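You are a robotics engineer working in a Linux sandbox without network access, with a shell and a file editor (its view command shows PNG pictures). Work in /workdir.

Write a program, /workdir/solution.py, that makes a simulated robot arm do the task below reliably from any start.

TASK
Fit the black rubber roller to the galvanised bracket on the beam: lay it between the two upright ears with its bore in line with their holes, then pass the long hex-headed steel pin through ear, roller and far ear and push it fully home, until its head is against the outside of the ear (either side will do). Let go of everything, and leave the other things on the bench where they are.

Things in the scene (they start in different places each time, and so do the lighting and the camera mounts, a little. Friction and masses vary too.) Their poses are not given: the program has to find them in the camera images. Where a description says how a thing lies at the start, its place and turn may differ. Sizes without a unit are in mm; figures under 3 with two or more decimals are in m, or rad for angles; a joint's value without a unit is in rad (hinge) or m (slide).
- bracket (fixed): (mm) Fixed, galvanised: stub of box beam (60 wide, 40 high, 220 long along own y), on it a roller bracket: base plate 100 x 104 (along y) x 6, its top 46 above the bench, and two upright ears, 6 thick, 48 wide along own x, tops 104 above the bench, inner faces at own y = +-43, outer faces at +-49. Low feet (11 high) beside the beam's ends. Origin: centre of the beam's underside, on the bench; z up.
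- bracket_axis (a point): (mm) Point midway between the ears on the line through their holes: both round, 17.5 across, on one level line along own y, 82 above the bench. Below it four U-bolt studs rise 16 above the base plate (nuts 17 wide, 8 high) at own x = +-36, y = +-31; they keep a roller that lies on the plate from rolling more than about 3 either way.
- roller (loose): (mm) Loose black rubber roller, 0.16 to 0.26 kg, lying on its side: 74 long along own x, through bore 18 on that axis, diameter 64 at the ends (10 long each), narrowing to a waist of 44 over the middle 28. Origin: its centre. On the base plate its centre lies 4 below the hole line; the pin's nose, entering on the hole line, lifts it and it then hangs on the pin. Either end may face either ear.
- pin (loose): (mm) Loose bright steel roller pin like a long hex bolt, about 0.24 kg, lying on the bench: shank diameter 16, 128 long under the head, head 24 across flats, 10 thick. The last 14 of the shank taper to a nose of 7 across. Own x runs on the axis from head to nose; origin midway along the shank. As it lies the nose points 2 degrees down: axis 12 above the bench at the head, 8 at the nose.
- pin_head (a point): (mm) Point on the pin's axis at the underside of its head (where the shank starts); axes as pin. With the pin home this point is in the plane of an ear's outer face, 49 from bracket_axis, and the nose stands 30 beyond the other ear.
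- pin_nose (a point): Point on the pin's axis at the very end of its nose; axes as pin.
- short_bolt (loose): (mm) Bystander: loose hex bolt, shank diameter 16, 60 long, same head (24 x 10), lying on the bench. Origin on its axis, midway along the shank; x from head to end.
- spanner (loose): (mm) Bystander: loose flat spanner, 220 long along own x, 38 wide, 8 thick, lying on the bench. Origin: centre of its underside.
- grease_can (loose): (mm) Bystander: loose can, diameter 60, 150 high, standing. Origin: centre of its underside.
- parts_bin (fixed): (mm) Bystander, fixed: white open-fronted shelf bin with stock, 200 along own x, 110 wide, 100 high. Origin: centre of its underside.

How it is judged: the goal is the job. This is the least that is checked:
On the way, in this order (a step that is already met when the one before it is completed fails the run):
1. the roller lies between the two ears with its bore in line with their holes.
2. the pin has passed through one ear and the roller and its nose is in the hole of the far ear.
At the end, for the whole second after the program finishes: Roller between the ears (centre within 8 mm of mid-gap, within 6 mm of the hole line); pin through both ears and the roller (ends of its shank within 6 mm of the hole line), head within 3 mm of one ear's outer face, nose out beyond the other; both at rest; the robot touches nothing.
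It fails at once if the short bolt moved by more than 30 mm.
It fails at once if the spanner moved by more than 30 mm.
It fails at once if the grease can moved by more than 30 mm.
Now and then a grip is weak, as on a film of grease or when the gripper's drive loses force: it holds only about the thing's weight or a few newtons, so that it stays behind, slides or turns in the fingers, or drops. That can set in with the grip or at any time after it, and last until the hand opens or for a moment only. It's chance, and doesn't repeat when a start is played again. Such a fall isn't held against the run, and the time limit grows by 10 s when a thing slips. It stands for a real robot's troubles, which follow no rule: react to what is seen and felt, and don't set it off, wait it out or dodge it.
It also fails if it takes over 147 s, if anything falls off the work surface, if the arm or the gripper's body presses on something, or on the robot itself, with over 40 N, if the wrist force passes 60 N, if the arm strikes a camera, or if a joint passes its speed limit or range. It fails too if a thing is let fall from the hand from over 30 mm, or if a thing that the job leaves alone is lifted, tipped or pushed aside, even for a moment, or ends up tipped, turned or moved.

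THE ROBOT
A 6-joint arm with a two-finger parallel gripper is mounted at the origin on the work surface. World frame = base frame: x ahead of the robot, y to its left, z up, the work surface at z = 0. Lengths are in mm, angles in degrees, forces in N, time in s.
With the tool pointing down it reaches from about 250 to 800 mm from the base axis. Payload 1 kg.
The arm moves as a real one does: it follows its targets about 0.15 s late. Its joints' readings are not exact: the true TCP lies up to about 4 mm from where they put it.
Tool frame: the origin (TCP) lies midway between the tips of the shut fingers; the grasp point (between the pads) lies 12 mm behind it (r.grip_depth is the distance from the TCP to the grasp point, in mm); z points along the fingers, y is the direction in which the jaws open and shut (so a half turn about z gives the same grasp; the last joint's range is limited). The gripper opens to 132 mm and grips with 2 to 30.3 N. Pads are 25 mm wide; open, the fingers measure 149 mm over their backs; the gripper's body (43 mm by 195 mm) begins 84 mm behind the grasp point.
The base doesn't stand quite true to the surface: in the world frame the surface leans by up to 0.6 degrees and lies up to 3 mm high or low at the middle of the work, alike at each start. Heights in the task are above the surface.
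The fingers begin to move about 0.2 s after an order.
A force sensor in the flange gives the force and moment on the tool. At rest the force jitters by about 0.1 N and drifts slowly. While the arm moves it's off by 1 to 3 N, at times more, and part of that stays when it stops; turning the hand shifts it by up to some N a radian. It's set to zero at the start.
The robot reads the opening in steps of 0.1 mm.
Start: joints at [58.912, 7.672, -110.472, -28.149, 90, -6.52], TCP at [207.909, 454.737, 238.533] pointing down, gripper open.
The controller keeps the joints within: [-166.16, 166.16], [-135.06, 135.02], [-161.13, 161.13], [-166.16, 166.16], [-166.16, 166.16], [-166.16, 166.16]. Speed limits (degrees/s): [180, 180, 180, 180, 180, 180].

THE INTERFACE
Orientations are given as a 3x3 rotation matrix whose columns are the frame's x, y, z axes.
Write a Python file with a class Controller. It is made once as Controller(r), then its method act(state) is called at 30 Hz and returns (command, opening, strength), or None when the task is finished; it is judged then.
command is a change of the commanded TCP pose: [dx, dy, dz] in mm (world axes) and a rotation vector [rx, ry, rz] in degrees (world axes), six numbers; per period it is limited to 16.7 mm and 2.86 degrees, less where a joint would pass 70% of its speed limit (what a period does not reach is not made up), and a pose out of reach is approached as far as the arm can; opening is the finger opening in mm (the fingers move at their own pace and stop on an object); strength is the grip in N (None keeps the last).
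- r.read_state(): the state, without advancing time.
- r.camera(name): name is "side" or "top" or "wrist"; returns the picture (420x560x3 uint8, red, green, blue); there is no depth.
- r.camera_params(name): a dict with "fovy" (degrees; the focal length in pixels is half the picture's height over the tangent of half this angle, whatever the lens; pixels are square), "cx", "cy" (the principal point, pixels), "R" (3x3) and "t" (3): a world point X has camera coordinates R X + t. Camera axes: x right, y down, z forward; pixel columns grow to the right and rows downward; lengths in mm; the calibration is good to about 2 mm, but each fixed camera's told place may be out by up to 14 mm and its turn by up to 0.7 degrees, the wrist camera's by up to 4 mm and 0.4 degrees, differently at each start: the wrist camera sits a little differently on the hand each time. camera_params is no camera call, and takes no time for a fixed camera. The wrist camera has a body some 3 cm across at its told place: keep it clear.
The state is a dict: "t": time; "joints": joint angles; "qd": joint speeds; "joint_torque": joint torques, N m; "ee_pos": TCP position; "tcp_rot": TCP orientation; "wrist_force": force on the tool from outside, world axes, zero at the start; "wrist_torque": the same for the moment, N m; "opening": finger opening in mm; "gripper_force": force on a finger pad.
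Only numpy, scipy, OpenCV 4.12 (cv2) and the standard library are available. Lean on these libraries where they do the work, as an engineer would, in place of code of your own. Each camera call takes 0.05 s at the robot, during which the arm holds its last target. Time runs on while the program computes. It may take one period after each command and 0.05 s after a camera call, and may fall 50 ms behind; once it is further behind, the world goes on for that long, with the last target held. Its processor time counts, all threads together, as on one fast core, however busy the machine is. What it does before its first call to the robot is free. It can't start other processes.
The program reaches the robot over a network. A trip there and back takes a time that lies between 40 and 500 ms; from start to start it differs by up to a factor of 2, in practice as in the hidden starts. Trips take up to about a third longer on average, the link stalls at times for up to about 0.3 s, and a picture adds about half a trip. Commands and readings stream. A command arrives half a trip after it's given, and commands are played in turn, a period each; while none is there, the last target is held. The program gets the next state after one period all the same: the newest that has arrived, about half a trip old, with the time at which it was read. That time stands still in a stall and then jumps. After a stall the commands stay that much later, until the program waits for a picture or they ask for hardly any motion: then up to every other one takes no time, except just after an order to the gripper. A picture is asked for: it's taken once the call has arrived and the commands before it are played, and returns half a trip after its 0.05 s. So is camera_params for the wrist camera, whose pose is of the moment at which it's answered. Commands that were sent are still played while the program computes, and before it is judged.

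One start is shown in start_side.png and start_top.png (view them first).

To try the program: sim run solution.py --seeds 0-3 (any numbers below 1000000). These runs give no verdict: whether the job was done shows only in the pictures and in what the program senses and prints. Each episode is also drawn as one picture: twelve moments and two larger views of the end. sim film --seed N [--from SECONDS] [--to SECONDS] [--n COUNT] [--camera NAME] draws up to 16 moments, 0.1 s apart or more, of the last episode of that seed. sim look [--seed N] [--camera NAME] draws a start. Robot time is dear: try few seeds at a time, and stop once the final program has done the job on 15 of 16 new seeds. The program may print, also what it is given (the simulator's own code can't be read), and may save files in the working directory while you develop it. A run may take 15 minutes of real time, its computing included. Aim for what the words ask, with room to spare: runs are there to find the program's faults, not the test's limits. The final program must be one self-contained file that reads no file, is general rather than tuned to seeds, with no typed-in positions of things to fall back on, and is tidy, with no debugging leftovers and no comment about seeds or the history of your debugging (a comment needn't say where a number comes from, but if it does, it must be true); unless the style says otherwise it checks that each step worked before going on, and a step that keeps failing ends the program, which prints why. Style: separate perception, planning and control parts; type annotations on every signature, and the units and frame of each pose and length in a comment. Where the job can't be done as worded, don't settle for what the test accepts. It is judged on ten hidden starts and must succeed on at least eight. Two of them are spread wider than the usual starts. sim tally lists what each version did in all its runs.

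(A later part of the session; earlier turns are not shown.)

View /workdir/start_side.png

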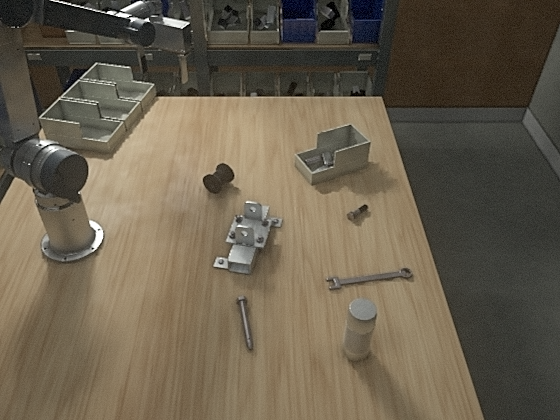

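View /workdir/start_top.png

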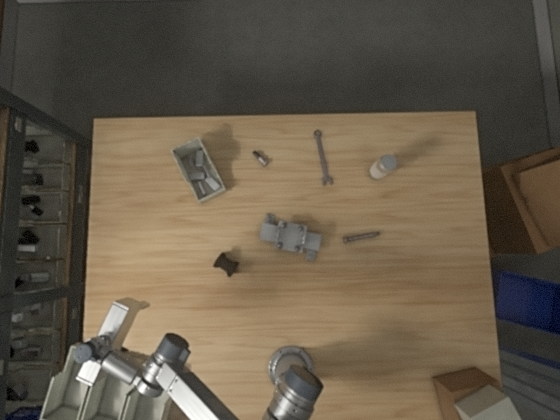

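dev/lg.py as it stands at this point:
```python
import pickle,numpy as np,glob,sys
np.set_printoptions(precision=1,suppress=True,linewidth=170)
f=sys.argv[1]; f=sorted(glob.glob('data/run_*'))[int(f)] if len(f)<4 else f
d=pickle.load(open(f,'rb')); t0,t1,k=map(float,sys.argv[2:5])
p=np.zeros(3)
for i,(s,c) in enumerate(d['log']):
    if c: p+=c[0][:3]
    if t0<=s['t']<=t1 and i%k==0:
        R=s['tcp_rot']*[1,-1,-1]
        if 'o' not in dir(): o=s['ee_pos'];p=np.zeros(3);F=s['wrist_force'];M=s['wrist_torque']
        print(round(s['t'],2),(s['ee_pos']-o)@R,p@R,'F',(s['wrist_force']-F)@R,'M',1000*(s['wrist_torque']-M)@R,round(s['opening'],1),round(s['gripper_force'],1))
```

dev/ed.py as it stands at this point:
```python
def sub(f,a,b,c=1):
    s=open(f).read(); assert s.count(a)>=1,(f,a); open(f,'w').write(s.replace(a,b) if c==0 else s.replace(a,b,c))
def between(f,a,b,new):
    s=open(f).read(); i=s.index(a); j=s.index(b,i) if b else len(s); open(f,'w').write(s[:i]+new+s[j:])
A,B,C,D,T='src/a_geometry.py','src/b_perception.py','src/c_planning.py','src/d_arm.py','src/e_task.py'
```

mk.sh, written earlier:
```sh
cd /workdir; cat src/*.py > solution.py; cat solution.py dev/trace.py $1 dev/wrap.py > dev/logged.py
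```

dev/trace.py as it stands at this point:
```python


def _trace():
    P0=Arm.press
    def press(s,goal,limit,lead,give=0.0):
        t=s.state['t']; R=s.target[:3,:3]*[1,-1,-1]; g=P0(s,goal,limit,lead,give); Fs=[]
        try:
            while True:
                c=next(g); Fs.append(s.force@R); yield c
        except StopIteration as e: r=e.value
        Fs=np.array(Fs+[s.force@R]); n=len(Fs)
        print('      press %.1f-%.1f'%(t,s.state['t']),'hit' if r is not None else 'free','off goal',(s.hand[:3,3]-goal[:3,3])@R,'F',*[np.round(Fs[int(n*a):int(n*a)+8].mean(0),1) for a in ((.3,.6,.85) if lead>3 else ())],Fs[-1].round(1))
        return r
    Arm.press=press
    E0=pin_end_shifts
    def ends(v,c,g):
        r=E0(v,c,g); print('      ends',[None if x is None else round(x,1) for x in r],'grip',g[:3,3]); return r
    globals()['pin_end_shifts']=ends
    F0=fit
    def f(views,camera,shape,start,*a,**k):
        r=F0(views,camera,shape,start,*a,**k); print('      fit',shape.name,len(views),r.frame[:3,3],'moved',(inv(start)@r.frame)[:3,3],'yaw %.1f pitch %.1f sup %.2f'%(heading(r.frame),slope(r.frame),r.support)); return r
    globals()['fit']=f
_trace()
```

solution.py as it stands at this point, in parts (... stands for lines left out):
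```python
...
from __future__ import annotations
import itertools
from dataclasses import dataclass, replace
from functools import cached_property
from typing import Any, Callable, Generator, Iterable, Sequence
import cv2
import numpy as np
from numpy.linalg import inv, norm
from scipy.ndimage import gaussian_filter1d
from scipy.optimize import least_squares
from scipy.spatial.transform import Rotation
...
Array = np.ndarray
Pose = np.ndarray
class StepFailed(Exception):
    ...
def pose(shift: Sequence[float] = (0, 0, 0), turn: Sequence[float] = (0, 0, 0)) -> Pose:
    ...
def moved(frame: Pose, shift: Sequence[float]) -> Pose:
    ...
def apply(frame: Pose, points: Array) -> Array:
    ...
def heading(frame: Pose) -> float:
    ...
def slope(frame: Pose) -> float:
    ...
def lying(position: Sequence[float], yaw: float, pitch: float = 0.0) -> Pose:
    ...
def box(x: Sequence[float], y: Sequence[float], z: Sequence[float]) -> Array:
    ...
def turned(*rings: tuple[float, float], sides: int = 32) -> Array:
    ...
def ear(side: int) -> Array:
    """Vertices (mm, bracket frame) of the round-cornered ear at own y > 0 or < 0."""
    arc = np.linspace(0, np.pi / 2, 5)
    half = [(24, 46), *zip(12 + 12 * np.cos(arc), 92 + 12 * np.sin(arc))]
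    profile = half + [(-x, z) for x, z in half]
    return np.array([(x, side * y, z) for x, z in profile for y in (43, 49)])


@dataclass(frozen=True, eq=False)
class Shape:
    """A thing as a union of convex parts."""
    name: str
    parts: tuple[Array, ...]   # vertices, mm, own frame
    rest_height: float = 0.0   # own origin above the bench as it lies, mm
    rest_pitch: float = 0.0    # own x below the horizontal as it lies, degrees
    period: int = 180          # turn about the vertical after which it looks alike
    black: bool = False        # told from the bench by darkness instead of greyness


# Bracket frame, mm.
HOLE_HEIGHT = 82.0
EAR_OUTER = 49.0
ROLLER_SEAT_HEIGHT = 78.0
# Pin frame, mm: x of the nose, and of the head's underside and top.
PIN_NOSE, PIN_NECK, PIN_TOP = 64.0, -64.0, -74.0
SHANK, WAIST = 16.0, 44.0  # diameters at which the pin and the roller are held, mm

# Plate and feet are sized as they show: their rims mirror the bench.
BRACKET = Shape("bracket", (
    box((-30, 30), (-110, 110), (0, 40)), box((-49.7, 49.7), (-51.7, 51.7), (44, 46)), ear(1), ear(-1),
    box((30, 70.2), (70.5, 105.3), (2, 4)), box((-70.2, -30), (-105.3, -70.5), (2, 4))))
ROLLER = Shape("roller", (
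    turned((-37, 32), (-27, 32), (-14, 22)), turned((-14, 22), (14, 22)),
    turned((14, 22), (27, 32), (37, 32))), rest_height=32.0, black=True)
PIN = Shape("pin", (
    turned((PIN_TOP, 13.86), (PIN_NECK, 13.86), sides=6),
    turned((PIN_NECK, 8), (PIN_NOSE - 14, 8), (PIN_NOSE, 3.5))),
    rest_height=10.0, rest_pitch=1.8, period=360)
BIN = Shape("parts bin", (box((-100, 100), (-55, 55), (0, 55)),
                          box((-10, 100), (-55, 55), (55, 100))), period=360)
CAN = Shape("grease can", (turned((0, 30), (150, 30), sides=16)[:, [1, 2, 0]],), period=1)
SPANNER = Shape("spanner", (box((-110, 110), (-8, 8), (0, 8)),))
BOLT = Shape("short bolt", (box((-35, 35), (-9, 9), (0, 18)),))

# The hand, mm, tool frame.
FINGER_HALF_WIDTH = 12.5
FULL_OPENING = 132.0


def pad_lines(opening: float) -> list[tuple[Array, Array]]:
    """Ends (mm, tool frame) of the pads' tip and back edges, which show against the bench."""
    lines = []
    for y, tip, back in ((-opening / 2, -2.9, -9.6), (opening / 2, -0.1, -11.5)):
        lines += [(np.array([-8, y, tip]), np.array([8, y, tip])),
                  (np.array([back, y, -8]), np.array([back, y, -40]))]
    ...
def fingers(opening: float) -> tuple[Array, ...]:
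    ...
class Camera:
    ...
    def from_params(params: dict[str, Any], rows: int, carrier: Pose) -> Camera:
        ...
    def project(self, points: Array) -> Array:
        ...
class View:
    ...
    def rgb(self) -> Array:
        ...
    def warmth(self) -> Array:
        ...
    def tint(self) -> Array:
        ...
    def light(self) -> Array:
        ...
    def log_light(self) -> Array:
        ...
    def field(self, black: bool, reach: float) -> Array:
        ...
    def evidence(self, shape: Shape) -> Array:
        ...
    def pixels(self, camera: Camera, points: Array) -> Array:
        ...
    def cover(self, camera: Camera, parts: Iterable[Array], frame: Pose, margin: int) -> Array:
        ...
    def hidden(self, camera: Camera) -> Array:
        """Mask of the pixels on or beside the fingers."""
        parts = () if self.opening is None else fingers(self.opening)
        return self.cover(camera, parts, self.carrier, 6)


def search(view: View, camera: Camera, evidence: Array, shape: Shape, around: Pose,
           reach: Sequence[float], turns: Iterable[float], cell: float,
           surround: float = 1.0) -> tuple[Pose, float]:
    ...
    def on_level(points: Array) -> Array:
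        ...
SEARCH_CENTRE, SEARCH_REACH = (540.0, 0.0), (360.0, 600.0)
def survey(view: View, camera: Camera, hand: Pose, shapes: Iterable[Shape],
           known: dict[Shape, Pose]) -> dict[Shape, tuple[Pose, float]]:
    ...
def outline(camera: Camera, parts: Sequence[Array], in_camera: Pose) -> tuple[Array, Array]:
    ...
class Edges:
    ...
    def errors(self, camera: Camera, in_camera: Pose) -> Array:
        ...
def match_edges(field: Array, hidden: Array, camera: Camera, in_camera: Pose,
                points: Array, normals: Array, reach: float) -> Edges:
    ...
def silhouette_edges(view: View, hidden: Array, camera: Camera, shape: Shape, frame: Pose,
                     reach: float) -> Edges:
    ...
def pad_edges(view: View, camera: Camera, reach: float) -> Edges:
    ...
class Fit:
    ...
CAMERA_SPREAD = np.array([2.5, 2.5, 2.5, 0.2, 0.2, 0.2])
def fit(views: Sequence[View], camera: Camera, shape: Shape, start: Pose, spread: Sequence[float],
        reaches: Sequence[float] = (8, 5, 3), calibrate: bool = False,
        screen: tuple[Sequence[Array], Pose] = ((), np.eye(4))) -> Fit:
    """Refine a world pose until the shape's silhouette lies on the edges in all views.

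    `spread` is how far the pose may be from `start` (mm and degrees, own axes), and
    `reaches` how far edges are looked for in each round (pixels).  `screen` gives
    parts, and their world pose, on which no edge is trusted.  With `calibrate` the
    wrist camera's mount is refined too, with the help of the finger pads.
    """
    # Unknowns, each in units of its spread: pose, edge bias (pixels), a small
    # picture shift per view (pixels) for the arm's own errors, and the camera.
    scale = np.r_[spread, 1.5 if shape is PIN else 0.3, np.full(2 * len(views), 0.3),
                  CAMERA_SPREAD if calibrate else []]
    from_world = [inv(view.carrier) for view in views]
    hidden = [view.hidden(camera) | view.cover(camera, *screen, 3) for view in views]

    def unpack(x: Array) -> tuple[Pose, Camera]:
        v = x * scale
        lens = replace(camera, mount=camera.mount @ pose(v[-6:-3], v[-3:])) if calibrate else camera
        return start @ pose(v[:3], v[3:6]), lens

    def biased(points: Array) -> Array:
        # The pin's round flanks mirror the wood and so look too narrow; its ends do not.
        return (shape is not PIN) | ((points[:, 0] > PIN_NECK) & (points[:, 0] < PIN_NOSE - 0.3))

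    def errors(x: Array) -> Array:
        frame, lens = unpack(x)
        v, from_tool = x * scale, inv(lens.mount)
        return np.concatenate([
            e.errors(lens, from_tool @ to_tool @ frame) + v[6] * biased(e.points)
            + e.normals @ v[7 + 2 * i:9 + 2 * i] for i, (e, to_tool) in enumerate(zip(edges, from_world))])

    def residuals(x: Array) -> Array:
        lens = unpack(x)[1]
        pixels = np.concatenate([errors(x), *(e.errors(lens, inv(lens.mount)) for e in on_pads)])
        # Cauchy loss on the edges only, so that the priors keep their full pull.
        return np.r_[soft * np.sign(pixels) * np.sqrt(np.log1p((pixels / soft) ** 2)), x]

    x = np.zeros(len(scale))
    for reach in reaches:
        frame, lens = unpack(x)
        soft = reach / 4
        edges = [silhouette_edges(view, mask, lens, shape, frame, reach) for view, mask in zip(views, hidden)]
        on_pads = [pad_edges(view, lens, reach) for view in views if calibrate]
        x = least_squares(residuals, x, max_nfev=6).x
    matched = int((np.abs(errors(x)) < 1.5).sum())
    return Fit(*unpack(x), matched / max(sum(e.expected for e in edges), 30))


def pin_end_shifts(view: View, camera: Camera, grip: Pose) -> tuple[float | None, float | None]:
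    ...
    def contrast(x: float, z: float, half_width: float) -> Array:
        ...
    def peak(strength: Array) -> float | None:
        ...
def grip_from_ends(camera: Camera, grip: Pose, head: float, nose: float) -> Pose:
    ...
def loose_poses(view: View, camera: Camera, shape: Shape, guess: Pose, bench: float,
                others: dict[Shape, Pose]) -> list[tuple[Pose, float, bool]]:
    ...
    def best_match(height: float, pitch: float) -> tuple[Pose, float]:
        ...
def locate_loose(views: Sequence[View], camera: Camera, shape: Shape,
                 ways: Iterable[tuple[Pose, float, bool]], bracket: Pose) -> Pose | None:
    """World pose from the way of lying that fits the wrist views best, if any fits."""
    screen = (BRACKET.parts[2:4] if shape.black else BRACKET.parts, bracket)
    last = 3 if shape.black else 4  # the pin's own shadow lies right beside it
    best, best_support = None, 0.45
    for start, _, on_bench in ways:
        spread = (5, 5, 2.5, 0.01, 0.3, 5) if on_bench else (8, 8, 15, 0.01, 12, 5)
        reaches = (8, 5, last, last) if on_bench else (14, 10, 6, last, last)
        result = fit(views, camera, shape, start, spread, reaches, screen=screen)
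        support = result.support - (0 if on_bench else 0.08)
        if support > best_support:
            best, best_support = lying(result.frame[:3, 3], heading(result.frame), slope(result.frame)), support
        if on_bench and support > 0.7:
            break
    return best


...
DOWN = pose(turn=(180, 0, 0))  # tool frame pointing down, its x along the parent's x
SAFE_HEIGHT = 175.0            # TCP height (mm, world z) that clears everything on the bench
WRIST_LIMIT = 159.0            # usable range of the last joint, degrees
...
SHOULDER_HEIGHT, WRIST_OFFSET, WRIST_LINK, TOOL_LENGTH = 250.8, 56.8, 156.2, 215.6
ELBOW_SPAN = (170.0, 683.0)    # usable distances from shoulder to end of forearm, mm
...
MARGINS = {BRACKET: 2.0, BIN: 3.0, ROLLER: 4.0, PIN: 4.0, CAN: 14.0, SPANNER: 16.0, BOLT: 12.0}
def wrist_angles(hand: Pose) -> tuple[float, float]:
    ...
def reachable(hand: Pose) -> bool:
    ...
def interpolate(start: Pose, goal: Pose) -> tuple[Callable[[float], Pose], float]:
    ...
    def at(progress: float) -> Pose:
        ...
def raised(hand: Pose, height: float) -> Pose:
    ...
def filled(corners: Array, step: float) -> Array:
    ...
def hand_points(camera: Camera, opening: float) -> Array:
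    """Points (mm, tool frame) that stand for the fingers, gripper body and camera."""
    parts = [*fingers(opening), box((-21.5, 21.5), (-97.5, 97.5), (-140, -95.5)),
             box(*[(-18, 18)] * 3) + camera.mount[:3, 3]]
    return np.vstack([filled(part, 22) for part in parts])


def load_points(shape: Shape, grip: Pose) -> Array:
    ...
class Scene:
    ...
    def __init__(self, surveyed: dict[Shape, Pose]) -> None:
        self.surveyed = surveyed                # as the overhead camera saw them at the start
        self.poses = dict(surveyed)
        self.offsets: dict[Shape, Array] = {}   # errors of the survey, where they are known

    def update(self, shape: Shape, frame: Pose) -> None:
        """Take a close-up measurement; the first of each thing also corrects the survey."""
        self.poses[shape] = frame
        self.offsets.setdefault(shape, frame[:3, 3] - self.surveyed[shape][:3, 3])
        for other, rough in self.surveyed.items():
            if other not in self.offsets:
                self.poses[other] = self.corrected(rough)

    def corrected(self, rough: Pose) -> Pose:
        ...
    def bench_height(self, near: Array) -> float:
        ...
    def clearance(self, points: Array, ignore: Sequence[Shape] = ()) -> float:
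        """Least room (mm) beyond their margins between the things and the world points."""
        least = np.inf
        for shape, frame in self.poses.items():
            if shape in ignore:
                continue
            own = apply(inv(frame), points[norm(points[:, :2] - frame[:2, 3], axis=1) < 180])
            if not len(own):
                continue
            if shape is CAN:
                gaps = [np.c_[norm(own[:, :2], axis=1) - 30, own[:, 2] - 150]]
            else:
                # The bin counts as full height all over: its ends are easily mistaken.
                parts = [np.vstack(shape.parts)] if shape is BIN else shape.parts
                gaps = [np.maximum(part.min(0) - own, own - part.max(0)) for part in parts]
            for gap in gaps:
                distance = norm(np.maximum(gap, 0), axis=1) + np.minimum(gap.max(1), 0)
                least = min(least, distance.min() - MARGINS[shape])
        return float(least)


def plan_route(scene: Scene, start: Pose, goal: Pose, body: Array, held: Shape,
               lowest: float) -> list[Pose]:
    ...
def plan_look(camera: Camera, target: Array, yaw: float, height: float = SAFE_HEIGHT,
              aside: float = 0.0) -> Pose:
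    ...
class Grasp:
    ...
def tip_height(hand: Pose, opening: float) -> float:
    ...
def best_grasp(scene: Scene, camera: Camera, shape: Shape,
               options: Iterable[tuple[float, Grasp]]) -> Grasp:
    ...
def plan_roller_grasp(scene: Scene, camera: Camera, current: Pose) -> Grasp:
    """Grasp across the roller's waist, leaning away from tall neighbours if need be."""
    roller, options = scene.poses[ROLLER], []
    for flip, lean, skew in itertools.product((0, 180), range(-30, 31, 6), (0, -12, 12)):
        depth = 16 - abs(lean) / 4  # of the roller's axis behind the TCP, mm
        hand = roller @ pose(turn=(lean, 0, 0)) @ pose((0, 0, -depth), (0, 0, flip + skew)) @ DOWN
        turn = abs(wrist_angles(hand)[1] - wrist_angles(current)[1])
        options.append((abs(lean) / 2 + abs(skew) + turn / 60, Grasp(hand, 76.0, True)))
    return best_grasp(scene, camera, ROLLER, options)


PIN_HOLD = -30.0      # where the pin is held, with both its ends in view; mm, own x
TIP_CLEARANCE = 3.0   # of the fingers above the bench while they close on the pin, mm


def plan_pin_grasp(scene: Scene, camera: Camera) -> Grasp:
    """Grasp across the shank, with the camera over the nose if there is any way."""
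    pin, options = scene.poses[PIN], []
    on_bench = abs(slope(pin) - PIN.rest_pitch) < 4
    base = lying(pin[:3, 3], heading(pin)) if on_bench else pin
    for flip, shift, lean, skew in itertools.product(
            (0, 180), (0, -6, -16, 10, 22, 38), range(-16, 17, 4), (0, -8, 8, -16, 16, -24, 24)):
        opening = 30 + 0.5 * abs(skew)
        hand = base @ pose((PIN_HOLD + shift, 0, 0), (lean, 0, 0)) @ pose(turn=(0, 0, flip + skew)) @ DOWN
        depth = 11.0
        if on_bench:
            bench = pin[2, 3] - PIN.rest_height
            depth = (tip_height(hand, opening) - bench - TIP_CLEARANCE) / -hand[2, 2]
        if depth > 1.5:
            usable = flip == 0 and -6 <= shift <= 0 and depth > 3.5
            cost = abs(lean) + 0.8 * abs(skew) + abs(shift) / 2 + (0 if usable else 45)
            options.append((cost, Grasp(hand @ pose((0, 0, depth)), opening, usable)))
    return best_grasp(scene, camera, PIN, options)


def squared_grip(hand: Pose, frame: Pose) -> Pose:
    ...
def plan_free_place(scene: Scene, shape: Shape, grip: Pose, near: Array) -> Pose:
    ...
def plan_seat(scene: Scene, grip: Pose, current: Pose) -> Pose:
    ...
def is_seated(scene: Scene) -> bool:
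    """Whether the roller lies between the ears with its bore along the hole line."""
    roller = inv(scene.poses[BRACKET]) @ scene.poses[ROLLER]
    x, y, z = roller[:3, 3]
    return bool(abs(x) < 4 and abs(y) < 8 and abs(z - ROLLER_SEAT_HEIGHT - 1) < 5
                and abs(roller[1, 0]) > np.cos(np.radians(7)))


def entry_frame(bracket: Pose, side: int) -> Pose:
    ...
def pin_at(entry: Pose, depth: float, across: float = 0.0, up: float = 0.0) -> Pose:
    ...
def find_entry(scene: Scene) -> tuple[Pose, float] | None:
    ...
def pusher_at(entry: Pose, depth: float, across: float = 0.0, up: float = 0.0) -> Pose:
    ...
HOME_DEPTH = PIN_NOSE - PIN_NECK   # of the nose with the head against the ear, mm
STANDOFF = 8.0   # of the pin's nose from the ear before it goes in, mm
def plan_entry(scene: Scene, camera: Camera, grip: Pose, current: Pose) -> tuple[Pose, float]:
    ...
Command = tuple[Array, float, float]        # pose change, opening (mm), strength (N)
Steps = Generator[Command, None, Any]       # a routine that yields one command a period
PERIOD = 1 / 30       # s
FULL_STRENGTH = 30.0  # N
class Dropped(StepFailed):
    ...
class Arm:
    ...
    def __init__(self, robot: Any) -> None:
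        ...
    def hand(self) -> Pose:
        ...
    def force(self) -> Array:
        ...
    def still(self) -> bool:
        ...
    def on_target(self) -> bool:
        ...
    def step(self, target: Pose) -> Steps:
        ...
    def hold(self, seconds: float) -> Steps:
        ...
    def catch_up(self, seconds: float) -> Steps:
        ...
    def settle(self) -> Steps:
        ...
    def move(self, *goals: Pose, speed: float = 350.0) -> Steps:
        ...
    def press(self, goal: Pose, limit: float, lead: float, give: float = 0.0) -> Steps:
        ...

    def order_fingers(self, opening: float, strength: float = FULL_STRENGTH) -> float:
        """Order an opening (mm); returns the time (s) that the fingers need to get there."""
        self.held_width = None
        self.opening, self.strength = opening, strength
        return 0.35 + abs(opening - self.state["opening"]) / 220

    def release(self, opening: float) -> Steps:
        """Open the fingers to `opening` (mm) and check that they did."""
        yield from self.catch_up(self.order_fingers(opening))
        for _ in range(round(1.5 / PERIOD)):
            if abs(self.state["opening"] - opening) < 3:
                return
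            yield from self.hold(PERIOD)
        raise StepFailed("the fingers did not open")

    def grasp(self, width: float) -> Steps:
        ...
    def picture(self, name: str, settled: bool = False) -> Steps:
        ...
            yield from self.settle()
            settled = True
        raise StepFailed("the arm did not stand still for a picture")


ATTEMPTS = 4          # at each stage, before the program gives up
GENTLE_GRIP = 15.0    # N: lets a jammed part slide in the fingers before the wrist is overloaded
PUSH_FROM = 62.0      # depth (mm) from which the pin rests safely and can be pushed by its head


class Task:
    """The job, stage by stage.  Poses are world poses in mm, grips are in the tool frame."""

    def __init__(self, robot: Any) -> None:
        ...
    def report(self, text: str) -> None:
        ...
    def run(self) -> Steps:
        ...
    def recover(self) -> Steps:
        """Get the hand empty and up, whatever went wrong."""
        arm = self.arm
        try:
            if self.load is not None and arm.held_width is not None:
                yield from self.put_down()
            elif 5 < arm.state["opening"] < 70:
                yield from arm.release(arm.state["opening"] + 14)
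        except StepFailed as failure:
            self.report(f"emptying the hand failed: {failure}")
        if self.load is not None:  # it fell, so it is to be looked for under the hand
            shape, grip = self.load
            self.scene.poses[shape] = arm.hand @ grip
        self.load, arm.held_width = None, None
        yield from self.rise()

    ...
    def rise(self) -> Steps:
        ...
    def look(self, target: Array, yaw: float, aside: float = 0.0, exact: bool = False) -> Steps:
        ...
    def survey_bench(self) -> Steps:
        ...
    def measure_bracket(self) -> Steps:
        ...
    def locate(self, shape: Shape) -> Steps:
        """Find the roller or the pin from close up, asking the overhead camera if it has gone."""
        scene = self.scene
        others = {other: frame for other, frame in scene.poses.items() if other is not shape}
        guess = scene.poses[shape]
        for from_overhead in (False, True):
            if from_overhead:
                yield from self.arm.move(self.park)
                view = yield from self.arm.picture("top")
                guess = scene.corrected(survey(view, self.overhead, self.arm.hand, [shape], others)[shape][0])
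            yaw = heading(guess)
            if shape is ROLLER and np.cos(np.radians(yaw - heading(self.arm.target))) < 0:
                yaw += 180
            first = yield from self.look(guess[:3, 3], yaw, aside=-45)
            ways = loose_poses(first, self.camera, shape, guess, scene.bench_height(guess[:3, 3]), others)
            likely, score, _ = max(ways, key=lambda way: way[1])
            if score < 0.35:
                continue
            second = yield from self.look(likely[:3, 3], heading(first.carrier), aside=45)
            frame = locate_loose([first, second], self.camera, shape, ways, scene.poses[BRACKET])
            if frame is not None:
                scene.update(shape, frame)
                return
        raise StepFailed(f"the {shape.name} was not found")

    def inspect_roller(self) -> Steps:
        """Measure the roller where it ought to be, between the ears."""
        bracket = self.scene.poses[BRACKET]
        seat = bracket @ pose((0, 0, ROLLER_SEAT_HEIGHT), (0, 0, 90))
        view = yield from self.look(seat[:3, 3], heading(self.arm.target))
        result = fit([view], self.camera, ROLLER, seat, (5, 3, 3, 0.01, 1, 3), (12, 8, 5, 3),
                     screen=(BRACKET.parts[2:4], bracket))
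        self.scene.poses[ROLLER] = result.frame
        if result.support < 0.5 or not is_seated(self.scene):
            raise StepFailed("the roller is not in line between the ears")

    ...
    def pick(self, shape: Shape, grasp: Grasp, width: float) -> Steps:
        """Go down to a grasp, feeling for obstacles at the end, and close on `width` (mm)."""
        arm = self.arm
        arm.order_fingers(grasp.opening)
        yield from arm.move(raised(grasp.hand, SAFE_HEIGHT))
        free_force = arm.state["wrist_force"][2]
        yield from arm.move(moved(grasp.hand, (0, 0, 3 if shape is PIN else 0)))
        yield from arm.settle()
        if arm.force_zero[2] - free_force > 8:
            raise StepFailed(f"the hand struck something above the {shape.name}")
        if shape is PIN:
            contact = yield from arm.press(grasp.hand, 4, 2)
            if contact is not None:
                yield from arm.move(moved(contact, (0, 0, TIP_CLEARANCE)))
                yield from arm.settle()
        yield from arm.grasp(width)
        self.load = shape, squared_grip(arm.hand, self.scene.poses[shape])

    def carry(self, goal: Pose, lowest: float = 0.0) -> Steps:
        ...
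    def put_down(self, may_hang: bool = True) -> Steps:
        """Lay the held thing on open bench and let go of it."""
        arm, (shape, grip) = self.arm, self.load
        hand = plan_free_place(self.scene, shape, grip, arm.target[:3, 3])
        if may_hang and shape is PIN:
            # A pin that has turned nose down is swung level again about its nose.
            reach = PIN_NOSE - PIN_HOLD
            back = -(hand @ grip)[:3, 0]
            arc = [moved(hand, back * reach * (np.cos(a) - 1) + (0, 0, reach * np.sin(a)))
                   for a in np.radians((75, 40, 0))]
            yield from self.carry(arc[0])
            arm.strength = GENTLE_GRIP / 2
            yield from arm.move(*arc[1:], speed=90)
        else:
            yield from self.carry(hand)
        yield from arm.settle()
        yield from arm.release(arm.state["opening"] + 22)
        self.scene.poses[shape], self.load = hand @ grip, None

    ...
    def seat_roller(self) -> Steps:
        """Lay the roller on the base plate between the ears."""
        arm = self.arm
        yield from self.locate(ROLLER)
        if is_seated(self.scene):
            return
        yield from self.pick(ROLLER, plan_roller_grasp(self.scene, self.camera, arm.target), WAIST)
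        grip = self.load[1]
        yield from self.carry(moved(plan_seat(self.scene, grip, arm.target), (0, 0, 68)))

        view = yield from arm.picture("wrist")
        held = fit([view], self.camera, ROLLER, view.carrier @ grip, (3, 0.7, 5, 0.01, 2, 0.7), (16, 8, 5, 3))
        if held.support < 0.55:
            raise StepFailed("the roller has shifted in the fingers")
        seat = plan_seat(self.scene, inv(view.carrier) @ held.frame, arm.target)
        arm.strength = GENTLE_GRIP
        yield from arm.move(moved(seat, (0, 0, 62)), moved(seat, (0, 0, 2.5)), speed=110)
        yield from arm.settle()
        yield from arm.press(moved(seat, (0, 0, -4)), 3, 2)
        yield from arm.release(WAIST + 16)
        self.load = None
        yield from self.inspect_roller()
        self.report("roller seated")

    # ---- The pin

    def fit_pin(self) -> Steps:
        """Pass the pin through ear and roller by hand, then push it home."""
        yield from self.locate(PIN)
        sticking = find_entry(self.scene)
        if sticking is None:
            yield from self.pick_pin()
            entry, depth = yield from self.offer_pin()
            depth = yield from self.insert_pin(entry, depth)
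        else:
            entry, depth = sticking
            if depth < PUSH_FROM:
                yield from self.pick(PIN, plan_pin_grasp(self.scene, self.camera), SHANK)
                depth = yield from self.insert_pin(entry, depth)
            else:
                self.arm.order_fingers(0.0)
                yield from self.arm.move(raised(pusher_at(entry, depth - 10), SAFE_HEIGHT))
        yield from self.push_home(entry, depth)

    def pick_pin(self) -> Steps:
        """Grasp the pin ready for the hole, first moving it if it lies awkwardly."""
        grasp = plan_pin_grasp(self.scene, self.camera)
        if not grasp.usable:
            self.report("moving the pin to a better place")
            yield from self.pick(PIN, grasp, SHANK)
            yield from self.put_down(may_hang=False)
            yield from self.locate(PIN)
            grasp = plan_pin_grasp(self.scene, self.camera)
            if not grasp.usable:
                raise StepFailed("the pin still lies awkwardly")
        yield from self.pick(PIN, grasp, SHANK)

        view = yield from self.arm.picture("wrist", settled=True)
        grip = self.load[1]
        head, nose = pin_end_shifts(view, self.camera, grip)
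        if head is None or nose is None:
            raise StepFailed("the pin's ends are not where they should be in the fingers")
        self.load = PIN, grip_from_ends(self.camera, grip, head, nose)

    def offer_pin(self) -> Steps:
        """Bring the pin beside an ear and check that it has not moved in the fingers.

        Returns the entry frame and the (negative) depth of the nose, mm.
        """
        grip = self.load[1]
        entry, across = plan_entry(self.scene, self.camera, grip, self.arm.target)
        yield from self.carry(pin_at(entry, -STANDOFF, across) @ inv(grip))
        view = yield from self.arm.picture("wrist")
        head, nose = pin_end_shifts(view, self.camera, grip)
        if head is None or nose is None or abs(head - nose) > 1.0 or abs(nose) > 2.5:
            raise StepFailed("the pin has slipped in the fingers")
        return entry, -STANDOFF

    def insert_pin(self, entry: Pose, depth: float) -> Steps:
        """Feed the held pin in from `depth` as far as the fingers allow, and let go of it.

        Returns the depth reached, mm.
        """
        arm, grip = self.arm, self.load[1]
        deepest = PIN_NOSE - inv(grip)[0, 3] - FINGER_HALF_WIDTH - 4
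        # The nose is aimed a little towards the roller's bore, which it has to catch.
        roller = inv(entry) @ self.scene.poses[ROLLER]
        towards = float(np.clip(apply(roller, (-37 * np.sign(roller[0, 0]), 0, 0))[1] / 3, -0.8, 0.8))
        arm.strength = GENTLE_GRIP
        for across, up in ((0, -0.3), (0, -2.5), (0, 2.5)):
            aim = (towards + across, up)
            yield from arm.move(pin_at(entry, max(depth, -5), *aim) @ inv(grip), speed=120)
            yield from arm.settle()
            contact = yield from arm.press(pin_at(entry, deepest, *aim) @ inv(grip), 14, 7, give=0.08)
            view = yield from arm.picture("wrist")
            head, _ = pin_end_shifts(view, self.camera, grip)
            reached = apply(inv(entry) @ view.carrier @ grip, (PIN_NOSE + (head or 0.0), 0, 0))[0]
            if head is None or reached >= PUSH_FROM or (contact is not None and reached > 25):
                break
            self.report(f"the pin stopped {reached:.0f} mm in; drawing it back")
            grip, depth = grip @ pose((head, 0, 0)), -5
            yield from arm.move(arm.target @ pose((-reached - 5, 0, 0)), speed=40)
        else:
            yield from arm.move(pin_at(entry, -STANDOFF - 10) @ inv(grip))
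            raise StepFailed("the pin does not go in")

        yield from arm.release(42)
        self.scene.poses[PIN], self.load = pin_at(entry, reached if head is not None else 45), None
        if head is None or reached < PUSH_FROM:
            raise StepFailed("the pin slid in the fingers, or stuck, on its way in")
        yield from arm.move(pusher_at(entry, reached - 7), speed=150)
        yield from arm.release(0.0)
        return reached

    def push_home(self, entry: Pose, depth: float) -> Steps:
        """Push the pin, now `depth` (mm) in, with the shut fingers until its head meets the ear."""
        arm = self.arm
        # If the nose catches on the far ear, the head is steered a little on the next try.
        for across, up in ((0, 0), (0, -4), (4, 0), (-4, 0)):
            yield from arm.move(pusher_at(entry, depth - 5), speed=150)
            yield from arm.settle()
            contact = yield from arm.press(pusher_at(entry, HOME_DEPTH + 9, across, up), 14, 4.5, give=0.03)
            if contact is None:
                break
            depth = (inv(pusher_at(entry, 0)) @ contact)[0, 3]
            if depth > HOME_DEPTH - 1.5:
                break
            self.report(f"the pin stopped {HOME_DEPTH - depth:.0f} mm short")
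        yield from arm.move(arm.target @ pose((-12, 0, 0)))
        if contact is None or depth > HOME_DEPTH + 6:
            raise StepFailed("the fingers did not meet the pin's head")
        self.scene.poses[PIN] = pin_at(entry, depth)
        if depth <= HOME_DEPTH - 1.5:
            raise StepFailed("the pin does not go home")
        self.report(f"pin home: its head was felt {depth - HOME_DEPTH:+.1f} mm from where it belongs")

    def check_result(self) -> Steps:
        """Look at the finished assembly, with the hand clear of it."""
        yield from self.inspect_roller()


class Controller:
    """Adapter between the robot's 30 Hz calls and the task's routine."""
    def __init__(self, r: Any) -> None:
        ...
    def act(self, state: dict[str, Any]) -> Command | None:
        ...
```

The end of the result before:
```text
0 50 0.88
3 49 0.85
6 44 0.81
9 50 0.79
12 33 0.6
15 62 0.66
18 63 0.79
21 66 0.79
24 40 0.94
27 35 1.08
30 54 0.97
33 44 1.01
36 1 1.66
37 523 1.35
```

```bash
cd /workdir; python3 dev/lg.py data/run_214714311.pkl 41.3 42.3 1 | awk '{print $1,$(NF-1),$NF}' | tr '\n' ';'; python3 - <<'E'
import sys;sys.path.insert(0,'dev')
from ed import *
sub(A,'''    turned((-37, 32), (-27, 32), (-14, 22)), turned((-14, 22), (14, 22)),
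    turned((14, 22), (27, 32), (37, 32)))''','''    turned((-36.7, 32), (-27.3, 32), (-14, 22)), turned((-14, 22), (14, 22)),
    turned((14, 22), (27.3, 32), (36.7, 32)))''')
sub(A,'ROLLER = Shape(','''EARS = BRACKET.parts[2:4]
STUDS = tuple(box((x - 6, x + 6), (y - 6, y + 6), (46, 62)) for x in (-36, 36) for y in (-31, 31))
ROLLER = Shape(''')
sub(A,'FULL_OPENING = 132.0\n','FULL_OPENING = 132.0\nGRIPPER_BODY = box((-21.5, 21.5), (-97.5, 97.5), (-135, -95.5))\n')
sub(B,'BRACKET.parts[2:4]','EARS');sub(T,'BRACKET.parts[2:4]','EARS')
sub(B,'''on or beside the fingers."""
        parts = () if self.opening is None else fingers(self.opening)''','''on or beside the gripper."""
        parts = () if self.opening is None else (*fingers(self.opening), GRIPPER_BODY)''')
sub(B,"+ v[6] * biased(e.points)","+ (v[6] - thinning) * biased(e.points)")
sub(B,"    from_world = [inv(view.carrier)","    thinning = 0.85 if shape.black else 0.0  # pixels that blur takes off a black thing\n    from_world = [inv(view.carrier)")
sub(C,'''box((-21.5, 21.5), (-97.5, 97.5), (-140, -95.5)),
             box(''','GRIPPER_BODY, box(')
sub(C,'''                parts = [np.vstack(shape.parts)] if shape is BIN else shape.parts
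''','''                parts = {BIN: [np.vstack(BIN.parts)], BRACKET: BRACKET.parts + STUDS}.get(shape, shape.parts)
''')
sub(C,'''        self.offsets.setdefault(shape, frame[:3, 3] - self.surveyed[shape][:3, 3])
        for other, rough in self.surveyed.items():
            if other not in self.offsets:
''','''        offset = frame[:3, 3] - self.surveyed[shape][:3, 3]
        if shape not in self.measured and (shape is BRACKET or norm(offset * (1, 1, 4)) < 50):
            self.offsets[shape] = offset
        self.measured.add(shape)
        for other, rough in self.surveyed.items():
            if other not in self.measured:
''')
sub(C,"        self.offsets: dict","        self.measured: set[Shape] = set()       # seen from close up\n        self.offsets: dict")
sub(C,"depth = 16 - abs(lean) / 4","depth = 19 - abs(lean) / 3")
sub(C,"PIN_HOLD = -30.0","PIN_HOLD = -34.0");sub(C,"(0, -6, -16, 10, 22, 38)","(0, -4, -12, 12, 26, 42)");sub(C,"-6 <= shift","-4 <= shift")
sub(C,"abs(z - ROLLER_SEAT_HEIGHT - 1) < 5","abs(z - ROLLER_SEAT_HEIGHT - 1) < 6")
between(T,"        free_force = arm.state","        yield from arm.grasp(width)",'''        yield from arm.move(moved(grasp.hand, (0, 0, 3)))
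        yield from arm.settle()
        contact = yield from arm.press(grasp.hand, 4, 2)
        if contact is not None:
            yield from arm.move(moved(contact, (0, 0, TIP_CLEARANCE)))
            yield from arm.settle()
''')
sub(T,'''        yield from arm.move(raised(grasp.hand, SAFE_HEIGHT))
        yield from arm.move(moved(grasp.hand, (0, 0, 3)))''','''        yield from arm.move(raised(grasp.hand, SAFE_HEIGHT), moved(grasp.hand, (0, 0, 3)))''')
between(T,'''        view = yield from arm.picture("wrist")
        held = fit(''','''        arm.strength = GENTLE_GRIP
        yield from arm.move(moved(seat''','''        # It may have slid down the pads; what the picture misses, the touch-down finds.
        view = yield from arm.picture("wrist")
        held = fit([view], self.camera, ROLLER, view.carrier @ grip, (1, 0.7, 6, 0.01, 0.5, 0.5), (9, 5, 3))
        if held.support > 0.4:
            grip = inv(view.carrier) @ held.frame
        seat = plan_seat(self.scene, grip, arm.target)
''')
sub(T,"moved(seat, (0, 0, -4)), 3, 2)","moved(seat, (0, 0, -5)), 3, 2)")
sub(T,'''            yaw = heading(guess)
''','''            bench, yaw = scene.bench_height(guess[:3, 3]), heading(guess)
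''')
sub(T,'''self.look(guess[:3, 3], yaw, aside=-45)
            ways = loose_poses(first, self.camera, shape, guess, scene.bench_height(guess[:3, 3]), others)''','''self.look(np.r_[guess[:2, 3], bench + shape.rest_height], yaw, aside=-45)
            ways = loose_poses(first, self.camera, shape, guess, bench, others)''')
between(T,'    def fit_pin(','    def push_home(','''    def fit_pin(self) -> Steps:
        """Pass the pin through ear and roller by hand, then push it home."""
        sticking = find_entry(self.scene)
        if sticking is None or sticking[1] < PUSH_FROM:
            yield from self.locate(PIN)
            sticking = find_entry(self.scene)
        if sticking is None:
            head = yield from self.pick_pin()
            entry = yield from self.offer_pin(head)
            yield from self.start_pin(entry)
            depth = yield from self.feed_pin(entry)
        elif sticking[1] < PUSH_FROM:
            entry, depth = sticking
            yield from self.pick(PIN, plan_pin_grasp(self.scene, self.camera), SHANK)
            self.arm.strength = GENTLE_GRIP
            yield from self.arm.move(pin_at(entry, depth) @ inv(self.load[1]), speed=30)
            yield from self.arm.settle()
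            depth = yield from self.feed_pin(entry)
        else:
            entry, depth = sticking
            self.arm.order_fingers(0.0)
            yield from self.arm.move(raised(pusher_at(entry, depth - 8), SAFE_HEIGHT), pusher_at(entry, depth - 8))
        yield from self.push_home(entry, depth)

    def pick_pin(self) -> Steps:
        """Grasp the pin ready for the hole, first moving it if it lies awkwardly.

        Returns where its head shows in the fingers (mm, as from pin_end_shifts).
        """
        grasp = plan_pin_grasp(self.scene, self.camera)
        if not grasp.usable:
            self.report("moving the pin to a better place")
            yield from self.pick(PIN, grasp, SHANK)
            yield from self.put_down(may_hang=False)
            yield from self.locate(PIN)
            grasp = plan_pin_grasp(self.scene, self.camera)
            if not grasp.usable:
                raise StepFailed("the pin still lies awkwardly")
        yield from self.pick(PIN, grasp, SHANK)
        view = yield from self.arm.picture("wrist", settled=True)
        head, _ = pin_end_shifts(view, self.camera, self.load[1])
        if head is None:
            raise StepFailed("the pin's head is not where it should be in the fingers")
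        return head

    def offer_pin(self, head_before: float) -> Steps:
        """Bring the pin beside an ear and measure how it is held; returns the entry frame."""
        grip = self.load[1]
        entry, across = plan_entry(self.scene, self.camera, grip, self.arm.target)
        yield from self.carry(pin_at(entry, -STANDOFF, across) @ inv(grip))
        view = yield from self.arm.picture("wrist")
        head, nose = pin_end_shifts(view, self.camera, grip)
        if head is None or abs(head - head_before) > 1.0:
            raise StepFailed("the pin has slipped in the fingers")
        if nose is None or abs(nose - head) > 4:  # not to be believed: keep the height as grasped
            nose = head
        self.load = PIN, grip_from_ends(self.camera, grip, head, nose)
        return entry

    def held_depth(self, entry: Pose) -> Steps:
        """Look at the held pin's head; returns the nose's depth and the head's shift (mm).

        Both are None if the head has slid out of sight.
        """
        view = yield from self.arm.picture("wrist")
        head, _ = pin_end_shifts(view, self.camera, self.load[1])
        if head is None:
            return None, None
        return apply(inv(entry) @ view.carrier @ self.load[1], (PIN_NOSE + head, 0, 0))[0], head

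    def start_pin(self, entry: Pose) -> Steps:
        """Put the held pin's nose through the ear and into the roller's bore."""
        arm, to_hand = self.arm, inv(self.load[1])
        # The nose is aimed a little towards the bore, which it has to catch.
        roller = inv(entry) @ self.scene.poses[ROLLER]
        across = float(np.clip(apply(roller, (-37 * np.sign(roller[0, 0]), 0, 0))[1] / 3, -0.8, 0.8))
        arm.strength = GENTLE_GRIP
        for up in (-0.4, -2.5, 2.0):
            yield from arm.move(pin_at(entry, -4, across, up) @ to_hand, speed=120)
            yield from arm.settle()
            contact = yield from arm.press(pin_at(entry, STARTED, across, up) @ to_hand, 12, 6, give=0.08)
            _, head = yield from self.held_depth(entry)
            slipped = head is None or abs(head) > 3
            if contact is None and not slipped:
                return
            yield from arm.move(pin_at(entry, -STANDOFF, across, up) @ to_hand, speed=60)
            if slipped:
                break
            self.report("the pin's nose met something; trying at another height")
        yield from arm.move(pin_at(entry, -2 * STANDOFF) @ to_hand)
        raise StepFailed("the pin slid in the fingers" if slipped else "the pin does not go in")

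    def feed_pin(self, entry: Pose) -> Steps:
        """Feed the started pin in as far as the fingers allow, and shut them behind its head.

        Returns the depth reached, mm.
        """
        arm = self.arm
        way = -apply(inv(entry), arm.target[:3, 3])[0] - FINGER_HALF_WIDTH - 4
        yield from arm.press(moved(arm.target, way * entry[:3, 0]), 15, 7, give=0.08)
        depth, _ = yield from self.held_depth(entry)
        yield from arm.release(42)
        self.load = None
        if depth is None or depth < PUSH_FROM:
            self.scene.poses[PIN] = pin_at(entry, STARTED)
            raise StepFailed("the pin slid in the fingers, or stuck, on its way in")
        self.scene.poses[PIN] = pin_at(entry, depth)
        yield from arm.move(pusher_at(entry, depth - 7), speed=150)
        yield from arm.release(0.0)
        return depth

''')
sub(T,'PUSH_FROM = 62.0','STARTED = 28.0        # depth (mm) from which the pin stays in the hole when let go\nPUSH_FROM = 62.0')
sub(T,'HOME_DEPTH - 1.5','HOME_DEPTH - 1',0)
sub(T,'''        if contact is None or depth > HOME_DEPTH + 6:
''','''        if contact is None or depth > HOME_DEPTH + 6:
            self.scene.poses[PIN] = pin_at(entry, STARTED)
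''')
sub(D,'def release(self, opening: float) -> Steps:\n        """Open the fingers to `opening` (mm) and check that they did."""','def set_opening(self, opening: float) -> Steps:\n        """Move the fingers to `opening` (mm) and check that they got there."""')
sub(D,'"the fingers did not open"','"the fingers did not move as ordered"')
sub(T,'arm.release(','arm.set_opening(',0)
sub('dev/trace.py',"print('      press %.1f-%.1f'%(t,s.state['t'])","print('      press %.1f-%.1f'%(t,s.state['t']),'gf %.0f'%s.state['gripper_force']")
E
sh dev/mk.sh; sim run dev/logged.py --seeds 5,118,148,163
```

```text
41.3 43.3 30.1;41.32 43.3 30.1;41.33 43.3 30.1;41.37 43.3 30.1;41.4 43.3 30.1;41.42 43.3 30.1;41.42 43.3 30.1;41.46 43.3 30.1;41.49 43.3 30.1;41.52 43.3 30.1;41.61 43.6 15.8;41.64 43.6 15.8;41.67 43.6 15.8;41.71 43.6 15.8;41.74 43.6 15.8;41.77 43.6 15.8;41.8 43.6 15.8;41.83 43.6 15.8;41.88 43.6 15.8;41.92 43.6 15.0;41.95 43.7 15.0;41.99 43.7 15.1;42.02 43.7 15.1;42.06 43.7 15.1;42.1 43.7 15.1;42.13 43.7 15.1;42.17 43.7 15.1;42.19 43.7 15.1;42.23 43.7 15.1;42.26 43.7 15.1;42.29 43.7 15.1;seed 5: ran (94.32 s, 0.71 s of it while the program computed)
  peaks (forces smoothed over 0.04 s; joint_speed as a share of its limit): {'wrist_N': 21.61, 'joint_speed': 0.44}
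  printed:
          fit bracket 3 [659.77  40.14  -4.78] moved [ 1.46  2.09 -4.78] yaw 171.8 pitch -0.3 sup 0.99
          fit roller 2 [399.89 374.14  24.52] moved [ 1.39  1.45 -2.7 ] yaw 41.3 pitch 0.3 sup 0.93
          press 23.4-25.1 gf 0 free off goal [0.07 0.1  0.26] F [ 0.2 -0.5 -0.2]
          fit roller 1 [659.93  40.3  140.88] moved [-0.35  0.16 -0.31] yaw 81.6 pitch 0.1 sup 0.52
          press 33.4-35.3 gf 15 hit off goal [ 0.01 -0.31  3.83] F [-0.5  2.6  4.8]
          fit roller 1 [661.09  41.07  72.06] moved [-0.83  0.75 -1.15] yaw -98.4 pitch 0.2 sup 0.86
     38.9 s  roller seated
          fit pin 2 [ 513.15 -324.      5.45] moved [1.17 0.82 0.94] yaw -161.8 pitch 1.8 sup 0.73
          press 49.6-50.7 gf 3 hit off goal [ 0.05 -0.06  1.26] F [ 2.6 -3.6  5.4]
          ends [-0.0, 2.6] grip [33.94 -0.   -5.74]
          ends [-0.0, 2.4] grip [33.94 -0.   -5.74]
          press 61.9-66.4 gf 15 free off goal [-0.3   0.06  0.38] F [-0.4  0.4  0. ] [-1.1  0.6 -0.1] [-1.1  0.6 -0.4] [-1.   0.4 -0.6]
          ends [-0.3, None] grip [35.9  -0.   -8.24]
          press 67.8-74.0 gf 15 free off goal [-0.37 -0.01  0.34] F [-1.   0.8 -1. ] [-1.1  1.  -1.5] [-1.2  1.  -1.9] [-1.8  0.7 -2.3]
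          ends [-0.5, None] grip [35.9  -0.   -8.24]
          press 79.3-89.7 gf 6 hit off goal [-7.72 -0.57  0.81] F [-0.8  0.2  0.1] [-2.2 -0.7 -0.3] [-1.8 -1.4  0.2] [-12.1   2.8  -3.1]
     89.9 s  pin home: its head was felt +1.3 mm from where it belongs
          fit roller 1 [659.44  33.88  73.95] moved [6.53 0.13 0.71] yaw -98.4 pitch 0.1 sup 0.97
     92.6 s  done
    saved data/run_214971659.pkl
seed 118: ran (74.36 s, 0.65 s of it while the program computed)
  peaks (forces smoothed over 0.04 s; joint_speed as a share of its limit): {'wrist_N': 14.68, 'joint_speed': 0.56}
  printed:
          fit bracket 3 [647.99 104.44  -4.44] moved [ 0.7  -0.81 -4.44] yaw 169.1 pitch -0.4 sup 0.99
          fit roller 2 [ 472.22 -173.48   29.92] moved [ 0.16 -1.59  2.36] yaw 165.6 pitch -0.0 sup 1.00
          press 18.7-19.9 gf 0 free off goal [-0.04  0.44  0.32] F [ 0.4 -0.2  0.2]
          fit roller 1 [648.27 104.31 141.31] moved [ 0.69 -0.11 -0.28] yaw -100.9 pitch -0.1 sup 0.48
          press 27.1-29.0 gf 15 hit off goal [ 0.4  -0.36  3.63] F [-1.4  2.8  5.2]
          fit roller 1 [649.75 105.6   72.26] moved [-1.23  1.03 -1.29] yaw -100.7 pitch -0.2 sup 0.89
     32.0 s  roller seated
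          fit pin 2 [549.58 298.15   1.76] moved [-1.55 -0.05 -4.3 ] yaw 97.0 pitch 1.8 sup 0.78
          press 38.5-39.6 gf 0 free off goal [-0.05 -0.06  0.36] F [-0.   0.3  0.4]
          ends [-1.5, -1.0] grip [34.03 -0.   -4.01]
          ends [-1.5, -1.1] grip [34.03 -0.   -4.01]
          press 48.0-51.7 gf 15 free off goal [-0.4   0.1  -0.27] F [-0.  -0.1  0.2] [-0.2  0.7  0.7] [-1.   0.9  0.5] [-1.1  1.2  0.1]
          ends [-0.0, None] grip [32.86 -0.   -4.48]
          press 52.8-57.6 gf 15 free off goal [-0.33  0.17 -0.37] F [-0.7  0.8 -0.3] [-0.8  0.2 -1. ] [-1.8 -0.1 -1.9] [-1.8  0.1 -2.8]
          ends [-0.3, None] grip [32.86 -0.   -4.48]
          press 62.1-70.0 gf 7 hit off goal [-9.46 -0.44 -0.26] F [-1.5  0.3 -0.1] [-3.6 -0.5 -2.2] [-4.  -1.6 -0.9] [-14.2   2.4   3.5]
     70.3 s  pin home: its head was felt -0.4 mm from where it belongs
          fit roller 1 [649.54 109.63  73.63] moved [-5.15  0.05  0.09] yaw -100.6 pitch -0.3 sup 0.90
     72.7 s  done
    saved data/run_214953143.pkl
seed 148: ran (124.7 s, 0.87 s of it while the program computed)
  peaks (forces smoothed over 0.04 s; joint_speed as a share of its limit): {'wrist_N': 20.15, 'joint_speed': 0.57}
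  printed:
          fit bracket 3 [528.69  58.4   -4.16] moved [-0.39 -0.55 -4.16] yaw 7.2 pitch 0.4 sup 0.99
          fit roller 2 [ 603.37 -287.07   30.37] moved [-0.37 -1.18  2.53] yaw 164.0 pitch -0.1 sup 1.00
          press 21.2-22.7 gf 0 free off goal [ 0.17 -0.27  1.3 ] F [ 0.1 -0.   0.3]
          fit roller 1 [529.09  58.44 140.56] moved [ 0.32 -0.31 -1.55] yaw -82.8 pitch 0.1 sup 0.49
          press 30.9-32.9 gf 15 hit off goal [ 0.   -0.11  4.27] F [-1.1  3.9  6.1]
          fit roller 1 [528.59  59.14  72.45] moved [ 0.65  0.53 -1.38] yaw 97.3 pitch -0.5 sup 0.87
     36.5 s  roller seated
          fit pin 2 [366.44 337.3    4.96] moved [ 1.18 -0.63 -1.36] yaw -22.1 pitch 1.9 sup 0.75
          press 44.9-46.5 gf 0 free off goal [-0.23 -0.06  0.4 ] F [ 0.2  0.1 -0.2]
          ends [1.0, -0.4] grip [34.34 -0.   -7.4 ]
          ends [0.8, -0.5] grip [34.34 -0.   -7.4 ]
          press 53.6-55.7 gf 15 hit off goal [-25.8   -0.48   0.91] F [ 0.4 -0.3  0.1] [-1.6  0.4  0.5] [-10.4   0.2   0.9] [-14.7  -0.6   1.5]
          ends [0.3, 3.4] grip [34.08 -0.   -6.07]
     57.2 s  the pin's nose met something; trying at another height
          press 58.5-60.6 gf 15 hit off goal [-25.79  -0.52   0.83] F [-0.4  0.2  0. ] [-2.2  0.5  0.5] [-9.9 -0.3  0.7] [-13.8  -0.5   1.4]
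          ends [0.4, 3.8] grip [34.08 -0.   -6.07]
     62.3 s  the pin's nose met something; trying at another height
          press 63.6-65.8 gf 15 hit off goal [-25.55   0.15   1.85] F [-0.2 -0.2  0. ] [-1.9  0.2  0.8] [-9.8  0.4  2.2] [-15.4   0.3   3.2]
          ends [0.5, 2.3] grip [34.08 -0.   -6.07]
     67.4 s  the pin's nose met something; trying at another height
     67.5 s  fitting the pin failed: the pin does not go in
          fit pin 2 [369.77 299.5    3.39] moved [-0.44 -0.24 -1.63] yaw 39.3 pitch 1.8 sup 0.78
          press 82.5-84.1 gf 0 free off goal [-0.14 -0.19  0.33] F [-0.4  0.6 -0.1]
          ends [-0.0, -0.2] grip [34.19 -0.   -7.31]
          ends [-0.6, 0.3] grip [34.19 -0.   -7.31]
          press 92.4-97.1 gf 15 free off goal [-0.28  0.05 -0.16] F [-0.   0.9 -0.1] [-0.6  1.2  0.7] [-0.8  2.9  0.7] [-1.1  2.6  0.2]
          ends [-0.0, None] grip [34.33 -0.   -8.24]
          press 98.5-105.0 gf 15 free off goal [-0.27  0.11 -0.26] F [-1.2  3.4  0.6] [-0.7  2.9  0.8] [-1.4  2.7  0.2] [-1.6  2.1 -0.8]
          ends [-0.2, None] grip [34.33 -0.   -8.24]
          press 110.3-120.0 gf 7 hit off goal [-7.77 -0.14 -0.05] F [-1.6  0.2  0. ] [-4.5  0.1 -2.8] [-4.3 -0.3 -2.8] [-15.4   1.2  -3.5]
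    120.2 s  pin home: its head was felt +1.2 mm from where it belongs
          fit roller 1 [529.89  52.75  73.85] moved [-5.85  0.05  0.01] yaw 97.1 pitch -0.0 sup 0.92
    123.0 s  done
    saved data/run_214999299.pkl
seed 163: ran (91.07 s, 0.68 s of it while the program computed)
  peaks (forces smoothed over 0.04 s; joint_speed as a share of its limit): {'wrist_N': 15.49, 'joint_speed': 0.43}
  printed:
          fit bracket 3 [668.25  11.85  -4.31] moved [-1.43  1.68 -4.31] yaw 12.5 pitch 0.4 sup 1.00
          fit roller 2 [ 506.41 -307.43   30.17] moved [0.28 0.3  2.47] yaw 99.5 pitch -0.0 sup 0.98
          press 20.7-22.4 gf 0 free off goal [-0.42  0.06  0.32] F [-0.  -0.2  0.6]
          fit roller 1 [668.67  12.4  141.08] moved [-0.08 -0.06 -0.36] yaw 102.5 pitch 0.3 sup 1.00
          press 30.5-32.7 gf 15 hit off goal [-0.12  0.26  3.7 ] F [-0.9 -2.7  5.2]
          fit roller 1 [669.16  12.54  72.24] moved [ 0.47 -0.57 -1.45] yaw 102.5 pitch 0.3 sup 1.00
     36.2 s  roller seated
          fit pin 2 [468.97 338.07   5.33] moved [ 0.89  0.89 -1.01] yaw -156.9 pitch 1.8 sup 0.91
          press 47.3-48.7 gf 0 free off goal [0.19 0.19 0.29] F [ 0.  -0.1  0. ]
          ends [-2.1, -4.8] grip [33.81 -0.   -7.58]
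          ends [-1.6, -5.6] grip [33.81 -0.   -7.58]
          press 59.1-64.2 gf 15 free off goal [-0.24  0.28 -0.22] F [-0.4  0.3  0. ] [-0.3  0.9  0.1] [-1.1  1.2 -0.4] [-0.7  1.4 -0. ]
          ends [0.4, None] grip [28.84 -0.   -3.54]
          press 65.4-71.2 gf 15 free off goal [-0.12  0.29 -0.17] F [-0.7  0.9 -0.5] [-0.8  0.3 -1.1] [-2.   0.5 -1.8] [-1.7  0.7 -2.4]
          ends [-0.2, -5.9] grip [28.84 -0.   -3.54]
          press 76.5-86.5 gf 7 hit off goal [-9.56  0.54  0.62] F [-2.1 -0.1 -0.4] [-4.4 -0.7 -1.7] [-3.8 -1.7 -1.1] [-14.8  -6.4  -4.8]
     86.8 s  pin home: its head was felt -0.6 mm from where it belongs
          fit roller 1 [667.28  17.23  74.39] moved [5.46 0.26 0.7 ] yaw 102.6 pitch -0.1 sup 1.00
     89.4 s  done
    saved data/run_214969057.pkl
seed 5 drawn, picture: /workdir/pics/film_13_5.png
seed 118 drawn, picture: /workdir/pics/film_13_118.png
seed 148 drawn, picture: /workdir/pics/film_13_148.png
seed 163 drawn, picture: /workdir/pics/film_13_163.png
4 run
```

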